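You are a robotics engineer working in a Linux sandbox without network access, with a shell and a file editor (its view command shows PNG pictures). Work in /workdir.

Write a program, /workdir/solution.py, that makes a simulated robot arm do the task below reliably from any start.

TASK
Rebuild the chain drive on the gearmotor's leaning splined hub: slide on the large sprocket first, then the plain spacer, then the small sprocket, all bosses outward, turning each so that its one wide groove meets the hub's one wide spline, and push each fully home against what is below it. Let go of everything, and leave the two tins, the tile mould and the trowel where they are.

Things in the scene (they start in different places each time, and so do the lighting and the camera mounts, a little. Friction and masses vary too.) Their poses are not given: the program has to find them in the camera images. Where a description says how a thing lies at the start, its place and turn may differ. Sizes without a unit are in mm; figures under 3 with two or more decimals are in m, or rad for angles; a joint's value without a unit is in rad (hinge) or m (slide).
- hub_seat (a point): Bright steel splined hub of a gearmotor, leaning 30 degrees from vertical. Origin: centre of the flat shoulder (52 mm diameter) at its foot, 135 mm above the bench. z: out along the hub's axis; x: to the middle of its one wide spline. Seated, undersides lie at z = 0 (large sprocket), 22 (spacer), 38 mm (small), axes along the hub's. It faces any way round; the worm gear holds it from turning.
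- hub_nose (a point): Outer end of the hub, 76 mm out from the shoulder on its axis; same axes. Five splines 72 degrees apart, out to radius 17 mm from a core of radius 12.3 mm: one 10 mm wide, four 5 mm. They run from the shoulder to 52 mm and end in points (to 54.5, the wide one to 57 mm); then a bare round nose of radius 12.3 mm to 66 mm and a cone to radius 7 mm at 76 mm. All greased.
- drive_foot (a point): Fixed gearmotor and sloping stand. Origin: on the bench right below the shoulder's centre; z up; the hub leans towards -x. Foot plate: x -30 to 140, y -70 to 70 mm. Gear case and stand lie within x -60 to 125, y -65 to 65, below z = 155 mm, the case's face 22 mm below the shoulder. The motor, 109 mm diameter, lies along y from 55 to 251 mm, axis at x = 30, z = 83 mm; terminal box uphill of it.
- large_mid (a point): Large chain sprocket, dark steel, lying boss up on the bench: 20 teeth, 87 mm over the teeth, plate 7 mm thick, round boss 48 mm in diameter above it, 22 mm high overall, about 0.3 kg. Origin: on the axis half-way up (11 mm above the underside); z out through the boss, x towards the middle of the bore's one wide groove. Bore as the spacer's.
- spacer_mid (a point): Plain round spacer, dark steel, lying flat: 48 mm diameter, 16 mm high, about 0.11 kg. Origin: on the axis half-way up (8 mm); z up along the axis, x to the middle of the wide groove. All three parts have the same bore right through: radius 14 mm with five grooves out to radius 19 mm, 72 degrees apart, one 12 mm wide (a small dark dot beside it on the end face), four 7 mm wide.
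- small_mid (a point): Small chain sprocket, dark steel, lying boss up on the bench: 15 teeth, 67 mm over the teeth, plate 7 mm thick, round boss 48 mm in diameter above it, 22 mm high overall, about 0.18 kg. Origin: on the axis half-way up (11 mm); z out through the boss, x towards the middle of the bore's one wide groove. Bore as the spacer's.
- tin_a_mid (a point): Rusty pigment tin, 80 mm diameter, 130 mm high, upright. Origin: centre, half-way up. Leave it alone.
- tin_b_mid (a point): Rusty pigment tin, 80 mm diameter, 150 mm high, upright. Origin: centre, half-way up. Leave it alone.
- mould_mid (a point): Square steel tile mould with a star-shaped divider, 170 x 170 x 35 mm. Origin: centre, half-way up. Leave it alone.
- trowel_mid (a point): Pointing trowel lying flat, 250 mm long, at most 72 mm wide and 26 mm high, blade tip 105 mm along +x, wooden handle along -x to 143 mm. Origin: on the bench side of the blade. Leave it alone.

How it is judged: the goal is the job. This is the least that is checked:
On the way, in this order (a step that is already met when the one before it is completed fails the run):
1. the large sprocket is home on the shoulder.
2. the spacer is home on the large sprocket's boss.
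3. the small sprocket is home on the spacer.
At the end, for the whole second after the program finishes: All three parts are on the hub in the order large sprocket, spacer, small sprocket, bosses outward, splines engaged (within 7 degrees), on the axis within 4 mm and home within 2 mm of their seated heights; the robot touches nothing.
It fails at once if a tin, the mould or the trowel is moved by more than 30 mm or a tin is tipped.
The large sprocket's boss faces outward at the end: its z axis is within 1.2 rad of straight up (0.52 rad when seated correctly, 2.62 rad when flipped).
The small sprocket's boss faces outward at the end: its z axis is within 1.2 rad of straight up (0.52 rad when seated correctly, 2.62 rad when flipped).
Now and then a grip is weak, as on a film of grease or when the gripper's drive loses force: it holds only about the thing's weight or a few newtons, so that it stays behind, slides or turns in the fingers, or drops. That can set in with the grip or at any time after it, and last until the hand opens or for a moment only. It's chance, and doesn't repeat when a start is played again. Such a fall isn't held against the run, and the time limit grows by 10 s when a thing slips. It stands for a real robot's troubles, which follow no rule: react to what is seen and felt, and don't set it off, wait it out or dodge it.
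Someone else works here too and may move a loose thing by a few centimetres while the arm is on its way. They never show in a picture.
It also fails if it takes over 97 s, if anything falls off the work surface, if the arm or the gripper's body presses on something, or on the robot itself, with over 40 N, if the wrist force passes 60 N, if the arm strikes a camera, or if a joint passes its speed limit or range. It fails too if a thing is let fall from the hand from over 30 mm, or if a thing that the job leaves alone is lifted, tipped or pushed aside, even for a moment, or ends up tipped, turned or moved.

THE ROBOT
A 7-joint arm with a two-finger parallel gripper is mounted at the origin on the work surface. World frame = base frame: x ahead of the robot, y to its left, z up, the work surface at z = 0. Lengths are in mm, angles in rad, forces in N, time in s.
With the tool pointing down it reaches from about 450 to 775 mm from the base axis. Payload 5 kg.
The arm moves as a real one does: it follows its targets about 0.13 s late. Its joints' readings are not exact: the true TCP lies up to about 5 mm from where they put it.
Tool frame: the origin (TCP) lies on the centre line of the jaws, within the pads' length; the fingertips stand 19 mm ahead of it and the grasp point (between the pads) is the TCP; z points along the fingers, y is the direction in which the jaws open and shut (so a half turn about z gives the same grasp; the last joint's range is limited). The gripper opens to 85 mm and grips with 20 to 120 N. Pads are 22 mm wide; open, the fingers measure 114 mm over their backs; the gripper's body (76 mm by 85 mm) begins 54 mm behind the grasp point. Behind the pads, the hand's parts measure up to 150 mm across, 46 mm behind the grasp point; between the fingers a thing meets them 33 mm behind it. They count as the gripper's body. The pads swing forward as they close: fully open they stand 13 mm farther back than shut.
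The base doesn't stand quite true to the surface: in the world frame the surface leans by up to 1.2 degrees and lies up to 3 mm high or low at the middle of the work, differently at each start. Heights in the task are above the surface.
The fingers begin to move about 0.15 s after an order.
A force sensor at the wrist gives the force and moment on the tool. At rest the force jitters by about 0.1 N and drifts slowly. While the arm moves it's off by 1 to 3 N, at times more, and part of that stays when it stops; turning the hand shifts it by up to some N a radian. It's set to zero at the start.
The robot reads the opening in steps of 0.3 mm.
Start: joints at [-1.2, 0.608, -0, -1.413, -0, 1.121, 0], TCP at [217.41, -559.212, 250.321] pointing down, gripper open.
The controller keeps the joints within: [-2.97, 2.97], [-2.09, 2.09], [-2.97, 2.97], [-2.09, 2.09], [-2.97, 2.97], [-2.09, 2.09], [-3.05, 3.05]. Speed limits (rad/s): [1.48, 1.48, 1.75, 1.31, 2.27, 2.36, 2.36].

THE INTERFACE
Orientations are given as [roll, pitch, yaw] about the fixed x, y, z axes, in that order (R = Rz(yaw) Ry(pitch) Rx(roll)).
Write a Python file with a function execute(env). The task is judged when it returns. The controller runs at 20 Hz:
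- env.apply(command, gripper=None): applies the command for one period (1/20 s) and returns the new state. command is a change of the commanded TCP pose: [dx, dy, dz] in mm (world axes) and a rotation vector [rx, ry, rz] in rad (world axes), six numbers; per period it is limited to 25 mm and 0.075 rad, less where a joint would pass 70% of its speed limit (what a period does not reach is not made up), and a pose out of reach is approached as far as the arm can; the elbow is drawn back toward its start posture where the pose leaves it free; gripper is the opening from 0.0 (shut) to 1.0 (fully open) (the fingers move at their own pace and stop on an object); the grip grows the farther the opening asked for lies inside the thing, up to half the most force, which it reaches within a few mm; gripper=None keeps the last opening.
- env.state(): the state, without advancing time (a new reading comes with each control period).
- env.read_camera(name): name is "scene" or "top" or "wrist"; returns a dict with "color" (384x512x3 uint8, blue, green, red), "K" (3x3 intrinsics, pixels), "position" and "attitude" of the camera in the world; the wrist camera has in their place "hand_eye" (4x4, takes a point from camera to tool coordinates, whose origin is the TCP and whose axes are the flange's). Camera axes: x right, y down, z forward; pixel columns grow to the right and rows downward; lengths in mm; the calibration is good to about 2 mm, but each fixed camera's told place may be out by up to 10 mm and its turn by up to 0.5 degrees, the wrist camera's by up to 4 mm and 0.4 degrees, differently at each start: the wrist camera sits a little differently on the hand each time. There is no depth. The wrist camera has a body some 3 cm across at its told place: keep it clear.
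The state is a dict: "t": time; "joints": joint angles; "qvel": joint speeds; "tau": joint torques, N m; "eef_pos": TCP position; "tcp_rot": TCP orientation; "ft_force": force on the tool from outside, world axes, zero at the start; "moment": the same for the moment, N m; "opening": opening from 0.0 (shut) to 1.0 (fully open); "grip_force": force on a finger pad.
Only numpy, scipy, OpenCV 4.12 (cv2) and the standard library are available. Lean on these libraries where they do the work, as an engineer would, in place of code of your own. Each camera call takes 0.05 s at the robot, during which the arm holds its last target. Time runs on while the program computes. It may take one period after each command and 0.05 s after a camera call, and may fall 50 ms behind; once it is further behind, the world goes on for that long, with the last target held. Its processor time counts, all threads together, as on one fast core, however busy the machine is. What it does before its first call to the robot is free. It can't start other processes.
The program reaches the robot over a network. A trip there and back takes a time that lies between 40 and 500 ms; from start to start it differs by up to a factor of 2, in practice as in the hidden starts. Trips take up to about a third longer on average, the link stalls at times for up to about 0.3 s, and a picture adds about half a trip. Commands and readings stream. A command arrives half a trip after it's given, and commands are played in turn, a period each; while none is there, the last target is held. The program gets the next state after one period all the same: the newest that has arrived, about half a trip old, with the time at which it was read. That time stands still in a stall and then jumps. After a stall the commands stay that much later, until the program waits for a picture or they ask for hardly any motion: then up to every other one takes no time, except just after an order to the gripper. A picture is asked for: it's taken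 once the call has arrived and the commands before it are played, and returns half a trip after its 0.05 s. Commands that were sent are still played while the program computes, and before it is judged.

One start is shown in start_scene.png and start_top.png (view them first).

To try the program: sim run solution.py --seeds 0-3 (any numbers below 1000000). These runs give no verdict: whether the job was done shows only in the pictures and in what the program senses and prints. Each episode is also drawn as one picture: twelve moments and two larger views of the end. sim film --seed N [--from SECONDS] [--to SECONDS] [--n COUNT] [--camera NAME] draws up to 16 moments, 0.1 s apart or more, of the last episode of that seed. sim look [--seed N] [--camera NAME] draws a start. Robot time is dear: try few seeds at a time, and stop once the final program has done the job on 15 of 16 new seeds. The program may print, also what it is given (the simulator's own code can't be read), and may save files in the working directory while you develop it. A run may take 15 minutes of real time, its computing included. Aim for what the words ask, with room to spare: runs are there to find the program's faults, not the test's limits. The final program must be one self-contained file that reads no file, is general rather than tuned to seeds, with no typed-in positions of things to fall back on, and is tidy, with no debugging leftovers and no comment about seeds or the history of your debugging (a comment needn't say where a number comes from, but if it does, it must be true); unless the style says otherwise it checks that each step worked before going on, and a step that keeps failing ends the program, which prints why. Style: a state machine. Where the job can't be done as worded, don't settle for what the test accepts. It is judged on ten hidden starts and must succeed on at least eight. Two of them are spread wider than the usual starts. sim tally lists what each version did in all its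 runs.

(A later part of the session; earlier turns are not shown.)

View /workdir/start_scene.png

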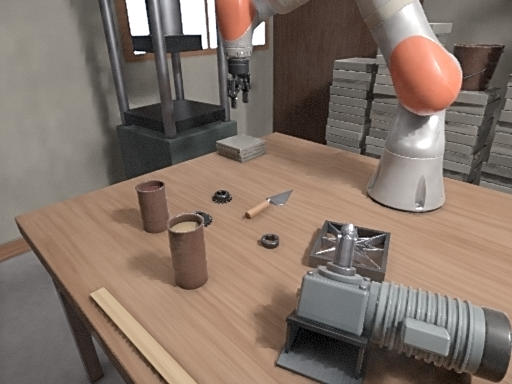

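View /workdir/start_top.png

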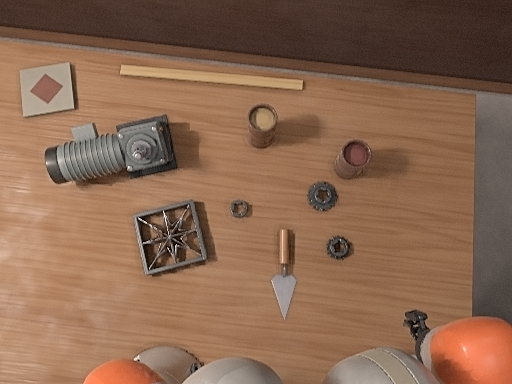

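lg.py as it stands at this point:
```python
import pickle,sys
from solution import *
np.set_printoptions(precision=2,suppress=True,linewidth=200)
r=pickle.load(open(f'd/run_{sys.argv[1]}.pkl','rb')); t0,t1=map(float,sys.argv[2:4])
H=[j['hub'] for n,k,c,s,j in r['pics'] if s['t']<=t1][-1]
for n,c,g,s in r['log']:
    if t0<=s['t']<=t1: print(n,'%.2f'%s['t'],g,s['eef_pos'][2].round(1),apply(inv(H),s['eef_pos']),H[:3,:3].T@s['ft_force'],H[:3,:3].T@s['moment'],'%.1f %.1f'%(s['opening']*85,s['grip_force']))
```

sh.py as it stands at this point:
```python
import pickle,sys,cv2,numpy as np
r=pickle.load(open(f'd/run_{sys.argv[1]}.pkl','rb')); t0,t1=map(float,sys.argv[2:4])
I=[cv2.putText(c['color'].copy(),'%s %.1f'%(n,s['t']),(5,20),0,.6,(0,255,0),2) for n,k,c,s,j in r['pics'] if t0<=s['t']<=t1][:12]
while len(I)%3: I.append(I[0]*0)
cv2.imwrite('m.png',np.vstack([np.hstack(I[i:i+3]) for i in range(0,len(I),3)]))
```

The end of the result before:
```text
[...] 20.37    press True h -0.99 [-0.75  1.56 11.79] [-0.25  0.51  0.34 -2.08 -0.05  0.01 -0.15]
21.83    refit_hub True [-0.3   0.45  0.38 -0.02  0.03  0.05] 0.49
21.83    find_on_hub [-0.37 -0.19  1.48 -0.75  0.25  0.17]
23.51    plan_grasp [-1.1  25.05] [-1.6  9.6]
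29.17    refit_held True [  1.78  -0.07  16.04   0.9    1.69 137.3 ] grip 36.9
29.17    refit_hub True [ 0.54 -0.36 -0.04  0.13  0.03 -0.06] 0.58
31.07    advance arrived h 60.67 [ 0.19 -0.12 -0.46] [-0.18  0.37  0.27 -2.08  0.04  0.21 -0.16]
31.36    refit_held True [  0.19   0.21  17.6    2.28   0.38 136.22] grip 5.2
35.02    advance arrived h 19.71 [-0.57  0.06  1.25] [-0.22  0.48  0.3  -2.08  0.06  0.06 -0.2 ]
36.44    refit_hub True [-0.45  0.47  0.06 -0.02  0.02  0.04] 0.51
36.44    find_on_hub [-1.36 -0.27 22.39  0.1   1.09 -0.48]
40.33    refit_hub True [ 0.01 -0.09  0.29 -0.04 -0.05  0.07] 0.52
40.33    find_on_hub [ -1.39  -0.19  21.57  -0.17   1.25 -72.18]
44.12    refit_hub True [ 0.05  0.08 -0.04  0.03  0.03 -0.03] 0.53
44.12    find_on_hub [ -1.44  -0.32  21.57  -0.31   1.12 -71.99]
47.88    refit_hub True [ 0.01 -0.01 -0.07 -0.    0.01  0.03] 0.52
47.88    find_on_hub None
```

```bash
cd /workdir; python3 lg.py 1 8.9 9.9; echo; python3 lg.py 1 15.6 16.7; echo; python3 lg.py 1 18.7 19.8; echo; python3 lg.py 2 50.2 55 | awk 'NR%3==0'; echo; python3 lg.py 3 29.6 35 | awk 'NR%4==0'; echo;  python3 lg.py 2 19.2 20.6| awk 'NR%2==0'; sed -n '/^21.81 == seek/,/^34/p' d/run_2.txt; python3 sh.py 2 21 37
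```

View /workdir/m.png

```text
grasp 8.92 0.5882352941176471 32.2 [-240.44 -247.62   17.99] [-0.03  0.87 -0.54] [0.   0.   0.01] 65.9 0.0
grasp 8.97 0.5764705882352941 31.5 [-240.79 -247.63   17.41] [ 0.28  0.47 -0.62] [ 0.01 -0.02  0.  ] 65.9 0.0
grasp 9.02 0.5647058823529412 31.2 [-240.93 -247.65   17.12] [ 0.4   0.35 -0.79] [ 0.01 -0.01  0.01] 64.7 0.0
grasp 9.07 0.5552941176470588 31.0 [-241.   -247.67   16.99] [ 0.53  0.55 -0.62] [ 0.01 -0.01  0.01] 57.9 0.0
grasp 9.12 0.5470588235294118 31.0 [-241.02 -247.67   16.93] [ 0.54  0.27 -0.52] [ 0.02 -0.    0.  ] 51.1 0.0
grasp 9.17 0.5388235294117647 30.9 [-241.04 -247.69   16.91] [ 0.43  0.23 -0.29] [ 0.01 -0.01  0.02] 49.4 0.0
grasp 9.22 None 30.9 [-241.04 -247.68   16.89] [0.73 0.16 0.01] [-0.04  0.07  0.04] 48.2 0.2
grasp 9.27 None 30.9 [-241.04 -247.71   16.91] [3.19 1.03 6.21] [ 0.11  0.29 -0.03] 47.6 7.7
grasp 9.32 None 31.0 [-240.98 -247.72   16.99] [ 4.32  2.18 10.33] [ 0.28  0.52 -0.12] 47.0 17.8
grasp 9.37 None 31.1 [-240.92 -247.74   17.05] [ 5.69  2.61 14.09] [ 0.41  0.67 -0.2 ] 46.4 28.7
carry 9.41 None 31.2 [-240.88 -247.74   17.11] [ 4.74  2.71 11.97] [ 0.38  0.61 -0.18] 46.4 30.9
carry 9.47 None 31.2 [-240.88 -247.74   17.1 ] [ 4.64  2.57 11.63] [ 0.37  0.59 -0.19] 46.4 30.9
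carry 9.52 None 31.4 [-240.78 -247.71   17.34] [-1.06  0.01 -3.82] [-0.06 -0.02  0.05] 46.4 30.3
carry 9.56 None 32.6 [-240.33 -247.56   18.38] [-1.71  0.7  -4.82] [0.03 0.01 0.03] 46.4 30.5
carry 9.60 None 35.6 [-238.93 -247.43   21.05] [-2.02  1.03 -5.08] [ 0.02  0.01 -0.01] 46.4 26.9
carry 9.67 None 45.1 [-234.2  -247.33   29.37] [-0.71 -0.04 -3.25] [ 0.01 -0.    0.02] 45.8 0.0
lost 9.72 None 56.4 [-228.56 -247.32   39.14] [-0.94  0.25 -2.54] [0.02 0.   0.  ] 45.8 0.0
lost 9.77 None 71.3 [-221.09 -247.32   52.05] [-0.52  0.52 -1.99] [ 0.01 -0.   -0.  ] 45.8 0.0
lost 9.82 None 88.0 [-212.58 -247.47   66.37] [ 4.8  -0.41  4.62] [ 0.01 -0.03  0.02] 45.8 0.0
lost 9.87 None 99.3 [-206.7  -247.67   76.06] [ 3.73 -0.04  3.79] [ 0.01 -0.02  0.01] 45.8 0.0

aim 15.63 None 226.1 [-18.36   2.93 112.3 ] [-1.01  0.57 -2.79] [0.   0.86 0.01] 46.4 30.7
enter 15.68 0.56 229.0 [-11.98   1.72 112.02] [ 0.61  1.15 -3.56] [-0.01  0.76  0.01] 46.4 30.7
enter 15.72 None 230.8 [ -8.09   0.99 111.84] [-0.39  0.93 -2.98] [-0.    0.84  0.02] 46.4 30.7
enter 15.78 None 232.3 [ -4.76   0.37 111.69] [-0.21  0.73 -3.69] [0.   0.84 0.01] 46.4 30.7
enter 15.83 None 233.3 [ -2.57  -0.03 111.59] [-0.55  0.73 -2.83] [0.   0.87 0.01] 46.4 30.7
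enter 15.89 None 233.7 [ -1.64  -0.21 111.54] [-1.3   0.99 -2.87] [ 0.01  0.89 -0.  ] 46.4 30.7
enter 15.93 None 233.9 [ -1.34  -0.27 111.52] [-1.04  1.16 -2.36] [ 0.01  0.87 -0.01] 47.6 2.8
enter 15.98 None 234.0 [ -1.12  -0.32 111.52] [-1.54  0.79 -3.17] [-0.07  0.98  0.02] 47.6 2.5
enter 16.03 None 234.0 [ -1.04  -0.34 111.52] [-1.6   1.09 -2.26] [-0.    0.87  0.02] 47.6 1.7
enter 16.08 None 234.0 [ -0.97  -0.37 111.53] [-1.17  1.17 -2.17] [ 0.06  0.87 -0.01] 47.6 1.6
enter 16.12 None 234.0 [ -0.97  -0.35 111.53] [-1.46  1.   -2.31] [-0.01  0.9   0.01] 47.6 2.1
enter 16.18 None 233.8 [ -0.94  -0.37 111.26] [-1.3   1.43 -0.53] [0.02 0.88 0.01] 47.6 2.1
enter 16.23 None 233.2 [ -0.9   -0.39 110.48] [-1.07  1.25 -0.53] [0.02 0.87 0.  ] 47.6 2.1
enter 16.28 None 232.2 [ -0.89  -0.39 109.33] [-0.87  1.21 -1.47] [0.01 0.86 0.01] 47.6 2.0
enter 16.32 None 231.2 [ -0.9   -0.39 108.21] [-0.01  0.87 -1.89] [-0.03  0.76  0.01] 47.6 2.0
enter 16.38 None 229.8 [ -0.88  -0.41 106.56] [-0.45  0.37 -1.93] [-0.04  0.76  0.01] 47.6 2.0
enter 16.43 None 228.5 [ -0.88  -0.4  105.09] [-0.21  0.53 -1.89] [-0.06  0.76  0.  ] 47.6 1.9
enter 16.48 None 227.2 [ -0.88  -0.41 103.6 ] [-0.81  0.52 -2.03] [-0.06  0.76  0.01] 47.6 1.9
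enter 16.53 None 225.9 [ -0.87  -0.41 102.11] [-0.3   1.24 -2.02] [-0.02  0.73  0.02] 47.6 1.8
enter 16.58 None 224.6 [ -0.86  -0.37 100.62] [-0.    1.63 -1.17] [0.17 0.67 0.02] 47.6 1.6
enter 16.63 None 223.3 [-0.83 -0.38 99.13] [ 0.51  1.02 -0.24] [-0.02  0.61  0.01] 47.6 0.2
release 16.68 0.7764705882352941 222.1 [-0.78 -0.42 97.65] [0.7  0.81 0.68] [0.01 0.56 0.  ] 47.6 0.0

regrip 18.74 None 163.3 [-0.33  0.1  30.23] [ 0.37  0.56 -0.37] [0.01 0.54 0.02] 65.9 0.0
regrip 18.79 None 162.3 [-0.34  0.11 29.05] [ 0.5   0.94 -0.41] [0.01 0.54 0.01] 65.9 0.0
regrip 18.84 None 161.7 [-0.33  0.18 28.41] [ 0.65  0.95 -0.16] [0.   0.55 0.01] 65.9 0.0
regrip 18.88 0.6588235294117647 161.5 [-0.33  0.13 28.14] [0.63 0.5  0.1 ] [-0.    0.53  0.02] 65.9 0.0
regrip 18.94 0.611764705882353 161.3 [-0.32  0.1  27.97] [0.54 0.39 0.21] [-0.    0.54  0.01] 65.9 0.0
regrip 18.99 0.5882352941176471 161.3 [-0.3   0.09 27.91] [0.69 0.46 0.07] [0.   0.54 0.02] 65.9 0.0
regrip 19.02 0.5764705882352941 161.3 [-0.3   0.09 27.89] [0.53 0.47 0.5 ] [0.01 0.53 0.01] 65.9 0.0
regrip 19.09 0.5705882352941176 161.3 [-0.3   0.09 27.87] [0.57 0.31 0.12] [ 0.    0.54 -0.  ] 64.7 0.0
regrip 19.14 0.5647058823529412 161.3 [-0.29  0.09 27.86] [0.68 0.3  0.21] [-0.    0.53  0.01] 57.9 0.0
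regrip 19.19 0.5611764705882353 161.3 [-0.29  0.1  27.86] [0.65 0.4  0.07] [-0.    0.54  0.02] 51.1 0.0
regrip 19.24 0.5576470588235294 161.2 [-0.3   0.1  27.85] [0.69 0.53 0.12] [-0.01  0.53  0.02] 49.4 0.0
regrip 19.29 None 161.3 [-0.28  0.08 27.86] [0.59 0.4  0.08] [0.01 0.54 0.  ] 48.8 0.0
regrip 19.34 None 161.3 [-0.28  0.08 27.86] [0.36 0.16 0.47] [-0.11  0.58  0.  ] 48.2 0.3
regrip 19.39 None 161.2 [-0.31  0.01 27.87] [-0.19 -1.63  1.93] [-0.41  0.7   0.01] 47.9 0.9
regrip 19.43 None 161.3 [-0.32 -0.04 27.88] [-0.51 -1.6   2.91] [-0.48  0.76  0.  ] 47.6 1.6
regrip 19.48 None 161.3 [-0.31 -0.08 27.9 ] [-0.49 -0.96  3.99] [-0.34  0.79 -0.  ] 47.6 3.6
regrip 19.53 None 161.3 [-0.32 -0.06 27.9 ] [-0.43 -1.21  3.75] [-0.35  0.77  0.  ] 47.6 3.6
regrip 19.59 None 161.3 [-0.32 -0.06 27.9 ] [-0.61 -1.25  3.75] [-0.35  0.78 -0.  ] 47.6 3.6
regrip 19.64 None 161.3 [-0.32 -0.06 27.9 ] [-0.58 -1.33  3.91] [-0.36  0.78 -0.01] 47.6 3.6
regrip 19.69 None 161.3 [-0.32 -0.07 27.9 ] [-0.53 -1.23  3.93] [-0.36  0.79 -0.01] 47.6 3.6
regrip 19.74 None 161.3 [-0.31 -0.06 27.91] [-0.64 -1.19  3.9 ] [-0.36  0.78  0.01] 47.6 3.6
regrip 19.79 None 161.3 [-0.31 -0.07 27.91] [-0.63 -1.07  3.6 ] [-0.35  0.78  0.  ] 47.6 3.6

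aim 50.33 None 246.8 [ 16.31  -8.51 111.19] [-2.81  0.06 -0.61] [0.05 0.82 0.01] 46.4 32.0
enter 50.48 None 239.8 [  3.19  -1.97 110.56] [-2.51  0.33 -1.54] [0.03 0.82 0.02] 46.4 32.0
enter 50.61 None 238.9 [  1.58  -1.22 110.5 ] [-1.46 -0.37 -1.45] [0.   0.75 0.01] 47.6 1.3
enter 50.77 None 238.3 [  1.36  -1.11 109.88] [-1.5   0.11 -1.33] [-0.01  0.75  0.01] 47.6 1.1
enter 50.92 None 234.9 [  1.33  -1.11 105.98] [-0.86 -0.12 -1.14] [-0.01  0.69  0.02] 47.6 1.3
enter 51.07 None 231.3 [  1.32  -1.1  101.8 ] [-1.31 -0.1  -1.11] [-0.04  0.66  0.01] 47.6 1.3
enter 51.23 None 227.3 [ 1.32 -1.11 97.27] [-1.58 -0.28 -1.15] [-0.12  0.7   0.01] 47.6 1.3
enter 51.38 None 223.5 [ 1.31 -1.17 92.8 ] [-0.96 -0.95 -1.25] [-0.19  0.7   0.01] 47.6 1.3
enter 51.52 None 219.6 [ 1.3  -1.16 88.33] [-0.83 -0.72 -1.67] [-0.19  0.68  0.01] 47.6 1.3
enter 51.67 None 217.4 [ 1.26 -1.16 85.84] [-1.35 -0.99 -1.06] [-0.19  0.69  0.01] 47.6 1.3
slide 52.00 None 217.2 [ 1.31 -1.15 85.5 ] [-1.57 -0.5  -1.12] [-0.13  0.68  0.02] 47.6 1.3
slide 52.13 None 217.8 [ 1.49 -1.41 86.15] [ 0.16 -0.25 -1.68] [ 0.01  0.74 -0.  ] 47.6 1.5
slide 52.30 None 219.3 [ 1.57 -1.56 87.77] [-2.09 -0.06 -0.87] [ 0.    0.83 -0.  ] 47.6 1.5
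slide 52.45 None 217.2 [ 1.55 -1.52 85.41] [-1.93 -0.29 -2.06] [-0.04  0.88 -0.  ] 47.6 1.5
slide 52.60 None 216.3 [ 1.53 -1.55 84.36] [-2.05 -0.44 -1.01] [-0.09  0.91 -0.  ] 47.6 1.6
slide 52.75 None 215.6 [ 1.52 -1.6  83.52] [-2.34 -0.81 -1.07] [-0.1   0.94 -0.01] 47.6 1.6
slide 52.90 None 214.8 [ 1.48 -1.62 82.62] [-2.37 -1.12 -1.08] [-0.14  0.97 -0.  ] 47.6 1.6
slide 53.05 None 214.0 [ 1.44 -1.65 81.71] [-2.5  -1.2  -1.29] [-0.15  1.   -0.01] 47.6 1.6
slide 53.21 None 213.1 [ 1.4  -1.65 80.77] [-2.73 -0.92 -1.  ] [-0.19  1.05 -0.01] 47.6 1.7
slide 53.35 None 212.4 [ 1.38 -1.67 79.9 ] [-3.03 -1.16 -0.12] [-0.24  1.09 -0.  ] 47.6 1.8
slide 53.50 None 208.7 [ 1.28 -1.72 75.77] [-4.24 -1.55 -1.06] [-0.3   1.32 -0.02] 47.6 2.2
slide 53.65 None 205.1 [ 1.18 -1.72 71.66] [-3.98 -0.41 -1.04] [-0.24  1.28 -0.01] 47.6 2.2
slide 53.79 None 204.5 [ 1.19 -1.71 70.86] [-3.86 -0.77 -0.68] [-0.22  1.32 -0.02] 47.6 2.2
slide 53.96 None 203.8 [ 1.21 -1.71 70.1 ] [-3.78 -0.97  0.39] [-0.24  1.27 -0.  ] 47.6 2.3
slide 54.10 None 203.3 [ 1.26 -1.71 69.43] [-3.32 -1.35  0.92] [-0.25  1.16 -0.02] 47.6 2.3
slide 54.24 None 202.7 [ 1.33 -1.69 68.76] [-2.94 -1.24  1.01] [-0.22  1.03 -0.01] 47.6 2.1
slide 54.40 None 202.1 [ 1.35 -1.67 67.98] [-2.48 -1.53  1.01] [-0.23  1.03 -0.03] 47.6 1.8
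slide 54.55 None 201.4 [ 1.38 -1.7  67.25] [-2.28 -1.72  2.95] [-0.35  0.96 -0.03] 47.6 1.5
slide 54.70 None 200.8 [ 1.45 -1.69 66.52] [-1.79 -1.9   2.79] [-0.34  0.86 -0.01] 47.6 1.4
slide 54.84 None 200.2 [ 1.47 -1.68 65.81] [-1.83 -1.78  3.25] [-0.36  0.82 -0.  ] 47.6 1.4
slide 55.00 None 199.6 [ 1.47 -1.67 65.02] [-1.51 -1.66  3.29] [-0.33  0.79 -0.01] 47.6 1.5

enter 29.77 None 223.8 [ -7.48  -0.22 103.44] [-0.59  0.52 -2.22] [ 0.04  0.52 -0.02] 46.4 36.9
enter 29.98 None 225.0 [ -1.5    0.54 101.21] [-0.89 -0.18 -1.07] [ 0.04  0.61 -0.01] 47.6 5.2
enter 30.18 None 224.9 [ -1.18   0.51 100.94] [-0.54 -0.19 -0.38] [ 0.02  0.59 -0.02] 47.6 5.2
enter 30.37 None 221.4 [-1.27  0.52 96.86] [-1.02 -0.32 -1.05] [ 0.02  0.61 -0.01] 47.6 5.2
enter 30.57 None 216.3 [-1.33  0.56 90.94] [-1.13 -0.26 -1.06] [ 0.03  0.63 -0.  ] 47.6 5.2
enter 30.78 None 210.6 [-1.4   0.56 84.43] [-0.69  0.15 -0.89] [ 0.03  0.64 -0.02] 47.6 5.2
enter 30.98 None 205.5 [-1.49  0.57 78.48] [-1.13  0.03 -0.89] [ 0.03  0.64 -0.03] 47.6 5.2
slide 31.42 None 203.4 [-1.54  0.58 76.08] [-1.16 -0.18 -1.05] [ 0.03  0.67 -0.03] 47.6 5.2
slide 31.61 None 203.8 [-1.32  0.67 76.44] [-3.69  0.3  -1.35] [ 0.06  1.21 -0.03] 47.6 5.2
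slide 31.81 None 203.5 [-0.65  0.33 75.61] [-4.95  0.17  0.65] [ 0.1   1.47 -0.01] 47.6 5.0
slide 32.01 None 201.4 [-0.79  0.48 73.21] [-5.79  1.02  0.25] [ 0.16  1.71 -0.  ] 47.6 5.0
slide 32.21 None 200.5 [-0.91  0.46 72.32] [-6.46  0.87  0.65] [ 0.16  1.81 -0.01] 47.6 5.0
slide 32.42 None 199.4 [-1.05  0.51 71.09] [-6.73  0.82  1.25] [ 0.18  1.86 -0.02] 47.6 5.0
slide 32.61 None 198.3 [-1.2   0.46 69.94] [-7.07  0.24  1.02] [ 0.15  1.87 -0.02] 47.6 5.0
slide 32.78 None 197.4 [-1.31  0.5  68.9 ] [-6.59  0.7   1.19] [ 0.18  1.83 -0.02] 47.6 5.0
slide 33.01 None 193.0 [-1.52  0.48 63.89] [-6.62  0.85  0.84] [ 0.14  1.68 -0.01] 47.6 4.2
slide 33.20 None 186.8 [-1.51  0.47 56.61] [-5.09  0.99  0.11] [0.2  1.4  0.03] 47.6 3.9
slide 33.41 None 179.7 [-1.5   0.45 48.32] [-2.43 -0.26 -0.8 ] [0.12 0.96 0.  ] 47.6 3.2
slide 33.62 None 175.8 [-1.6   0.46 43.85] [-2.    0.35 -1.13] [ 0.07  0.84 -0.01] 47.6 3.2
slide 33.80 None 175.3 [-1.58  0.44 43.31] [-1.94  0.34 -1.02] [0.08 0.88 0.01] 47.6 3.2
slide 34.00 None 174.5 [-1.58  0.44 42.37] [-1.8   0.29 -0.82] [0.08 0.86 0.01] 47.6 3.2
slide 34.21 None 173.6 [-1.6   0.44 41.33] [-1.2   0.29 -1.04] [0.07 0.84 0.01] 47.6 3.2
slide 34.39 None 172.8 [-1.6   0.44 40.41] [-1.63  0.29 -0.71] [0.07 0.82 0.  ] 47.6 3.2
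slide 34.62 None 171.9 [-1.62  0.44 39.29] [-1.45  0.19 -1.52] [ 0.06  0.83 -0.  ] 47.6 3.2
slide 34.81 None 171.0 [-1.62  0.45 38.33] [-1.13  0.32 -1.16] [ 0.05  0.8  -0.01] 47.6 3.3

slide 19.24 None 169.4 [-0.51  0.17 31.68] [-4.15  1.95 -1.69] [ 0.41  1.51 -0.02] 47.6 9.0
slide 19.36 None 169.1 [-0.5   0.18 31.3 ] [-4.13  2.05 -2.15] [ 0.41  1.5  -0.01] 47.6 9.0
slide 19.46 None 168.7 [-0.51  0.17 30.84] [-3.8   1.96 -2.4 ] [ 0.39  1.48 -0.01] 47.6 9.0
slide 19.56 None 168.3 [-0.51  0.18 30.34] [-4.12  1.95 -2.35] [ 0.39  1.47 -0.02] 47.6 9.0
slide 19.66 None 167.8 [-0.51  0.17 29.85] [-3.89  1.83 -2.1 ] [ 0.39  1.46 -0.01] 47.6 9.0
slide 19.76 None 167.4 [-0.52  0.18 29.35] [-3.64  1.46 -1.9 ] [ 0.38  1.45 -0.  ] 47.6 9.0
slide 19.86 None 167.0 [-0.52  0.18 28.85] [-4.06  1.45 -2.21] [ 0.38  1.45 -0.01] 47.6 9.0
slide 19.95 None 166.6 [-0.53  0.18 28.39] [-3.63  1.72 -2.59] [ 0.36  1.44 -0.01] 47.6 9.0
slide 20.07 None 166.1 [-0.53  0.18 27.81] [-3.76  1.59 -2.23] [ 0.36  1.43 -0.01] 47.6 9.0
slide 20.16 None 165.7 [-0.52  0.18 27.35] [-4.    1.53 -2.29] [ 0.36  1.43 -0.02] 47.6 9.0
slide 20.26 None 165.2 [-0.53  0.16 26.85] [-3.89  1.46 -2.16] [ 0.36  1.44 -0.01] 47.6 9.0
slide 20.36 None 164.8 [-0.53  0.17 26.35] [-4.12  1.43 -1.56] [ 0.37  1.45 -0.01] 47.6 9.0
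slide 20.47 None 164.4 [-0.5   0.22 25.91] [-5.71  2.25 15.04] [ 0.27  1.73 -0.01] 47.6 10.0
release 20.57 None 164.3 [-0.44  0.21 25.72] [-6.67  1.75 20.73] [0.26 1.78 0.02] 47.6 10.4
21.81 == seek 1
22.12 == look 1
24.41    fit_part [ 657.33 -180.44    3.25    0.51    0.09  140.58] sc 0.62 lead 0.23
24.41 == approach 1
24.41    plan_grasp [ 0.9  24.68] [-10.17  -0.44]
25.72 == grasp 1
26.29    fit_part [ 657.24 -182.53   -0.21    1.59    0.9    65.18] sc 0.55 lead 0.07
26.29 == approach 1
26.34    plan_grasp [ 0.9  24.17] [-10.17  -0.44]
27.30 == grasp 1
28.06    fit_part [ 657.02 -181.22    2.21    0.59   -0.4   140.76] sc 0.68 lead 0.21
28.06 == approach 1
28.06    plan_grasp [ 0.9  24.79] [-10.17  -0.44]
29.05 == grasp 1
29.61    fit_part [ 656.67 -181.44    1.52    1.19   -0.22  140.57] sc 0.69 lead 0.23
30.91 == carry 1
33.77 == aim 1
34.42    fit_part [519.4  126.6  204.69 -26.     0.61  37.98] sc 0.71 lead 0.20
```

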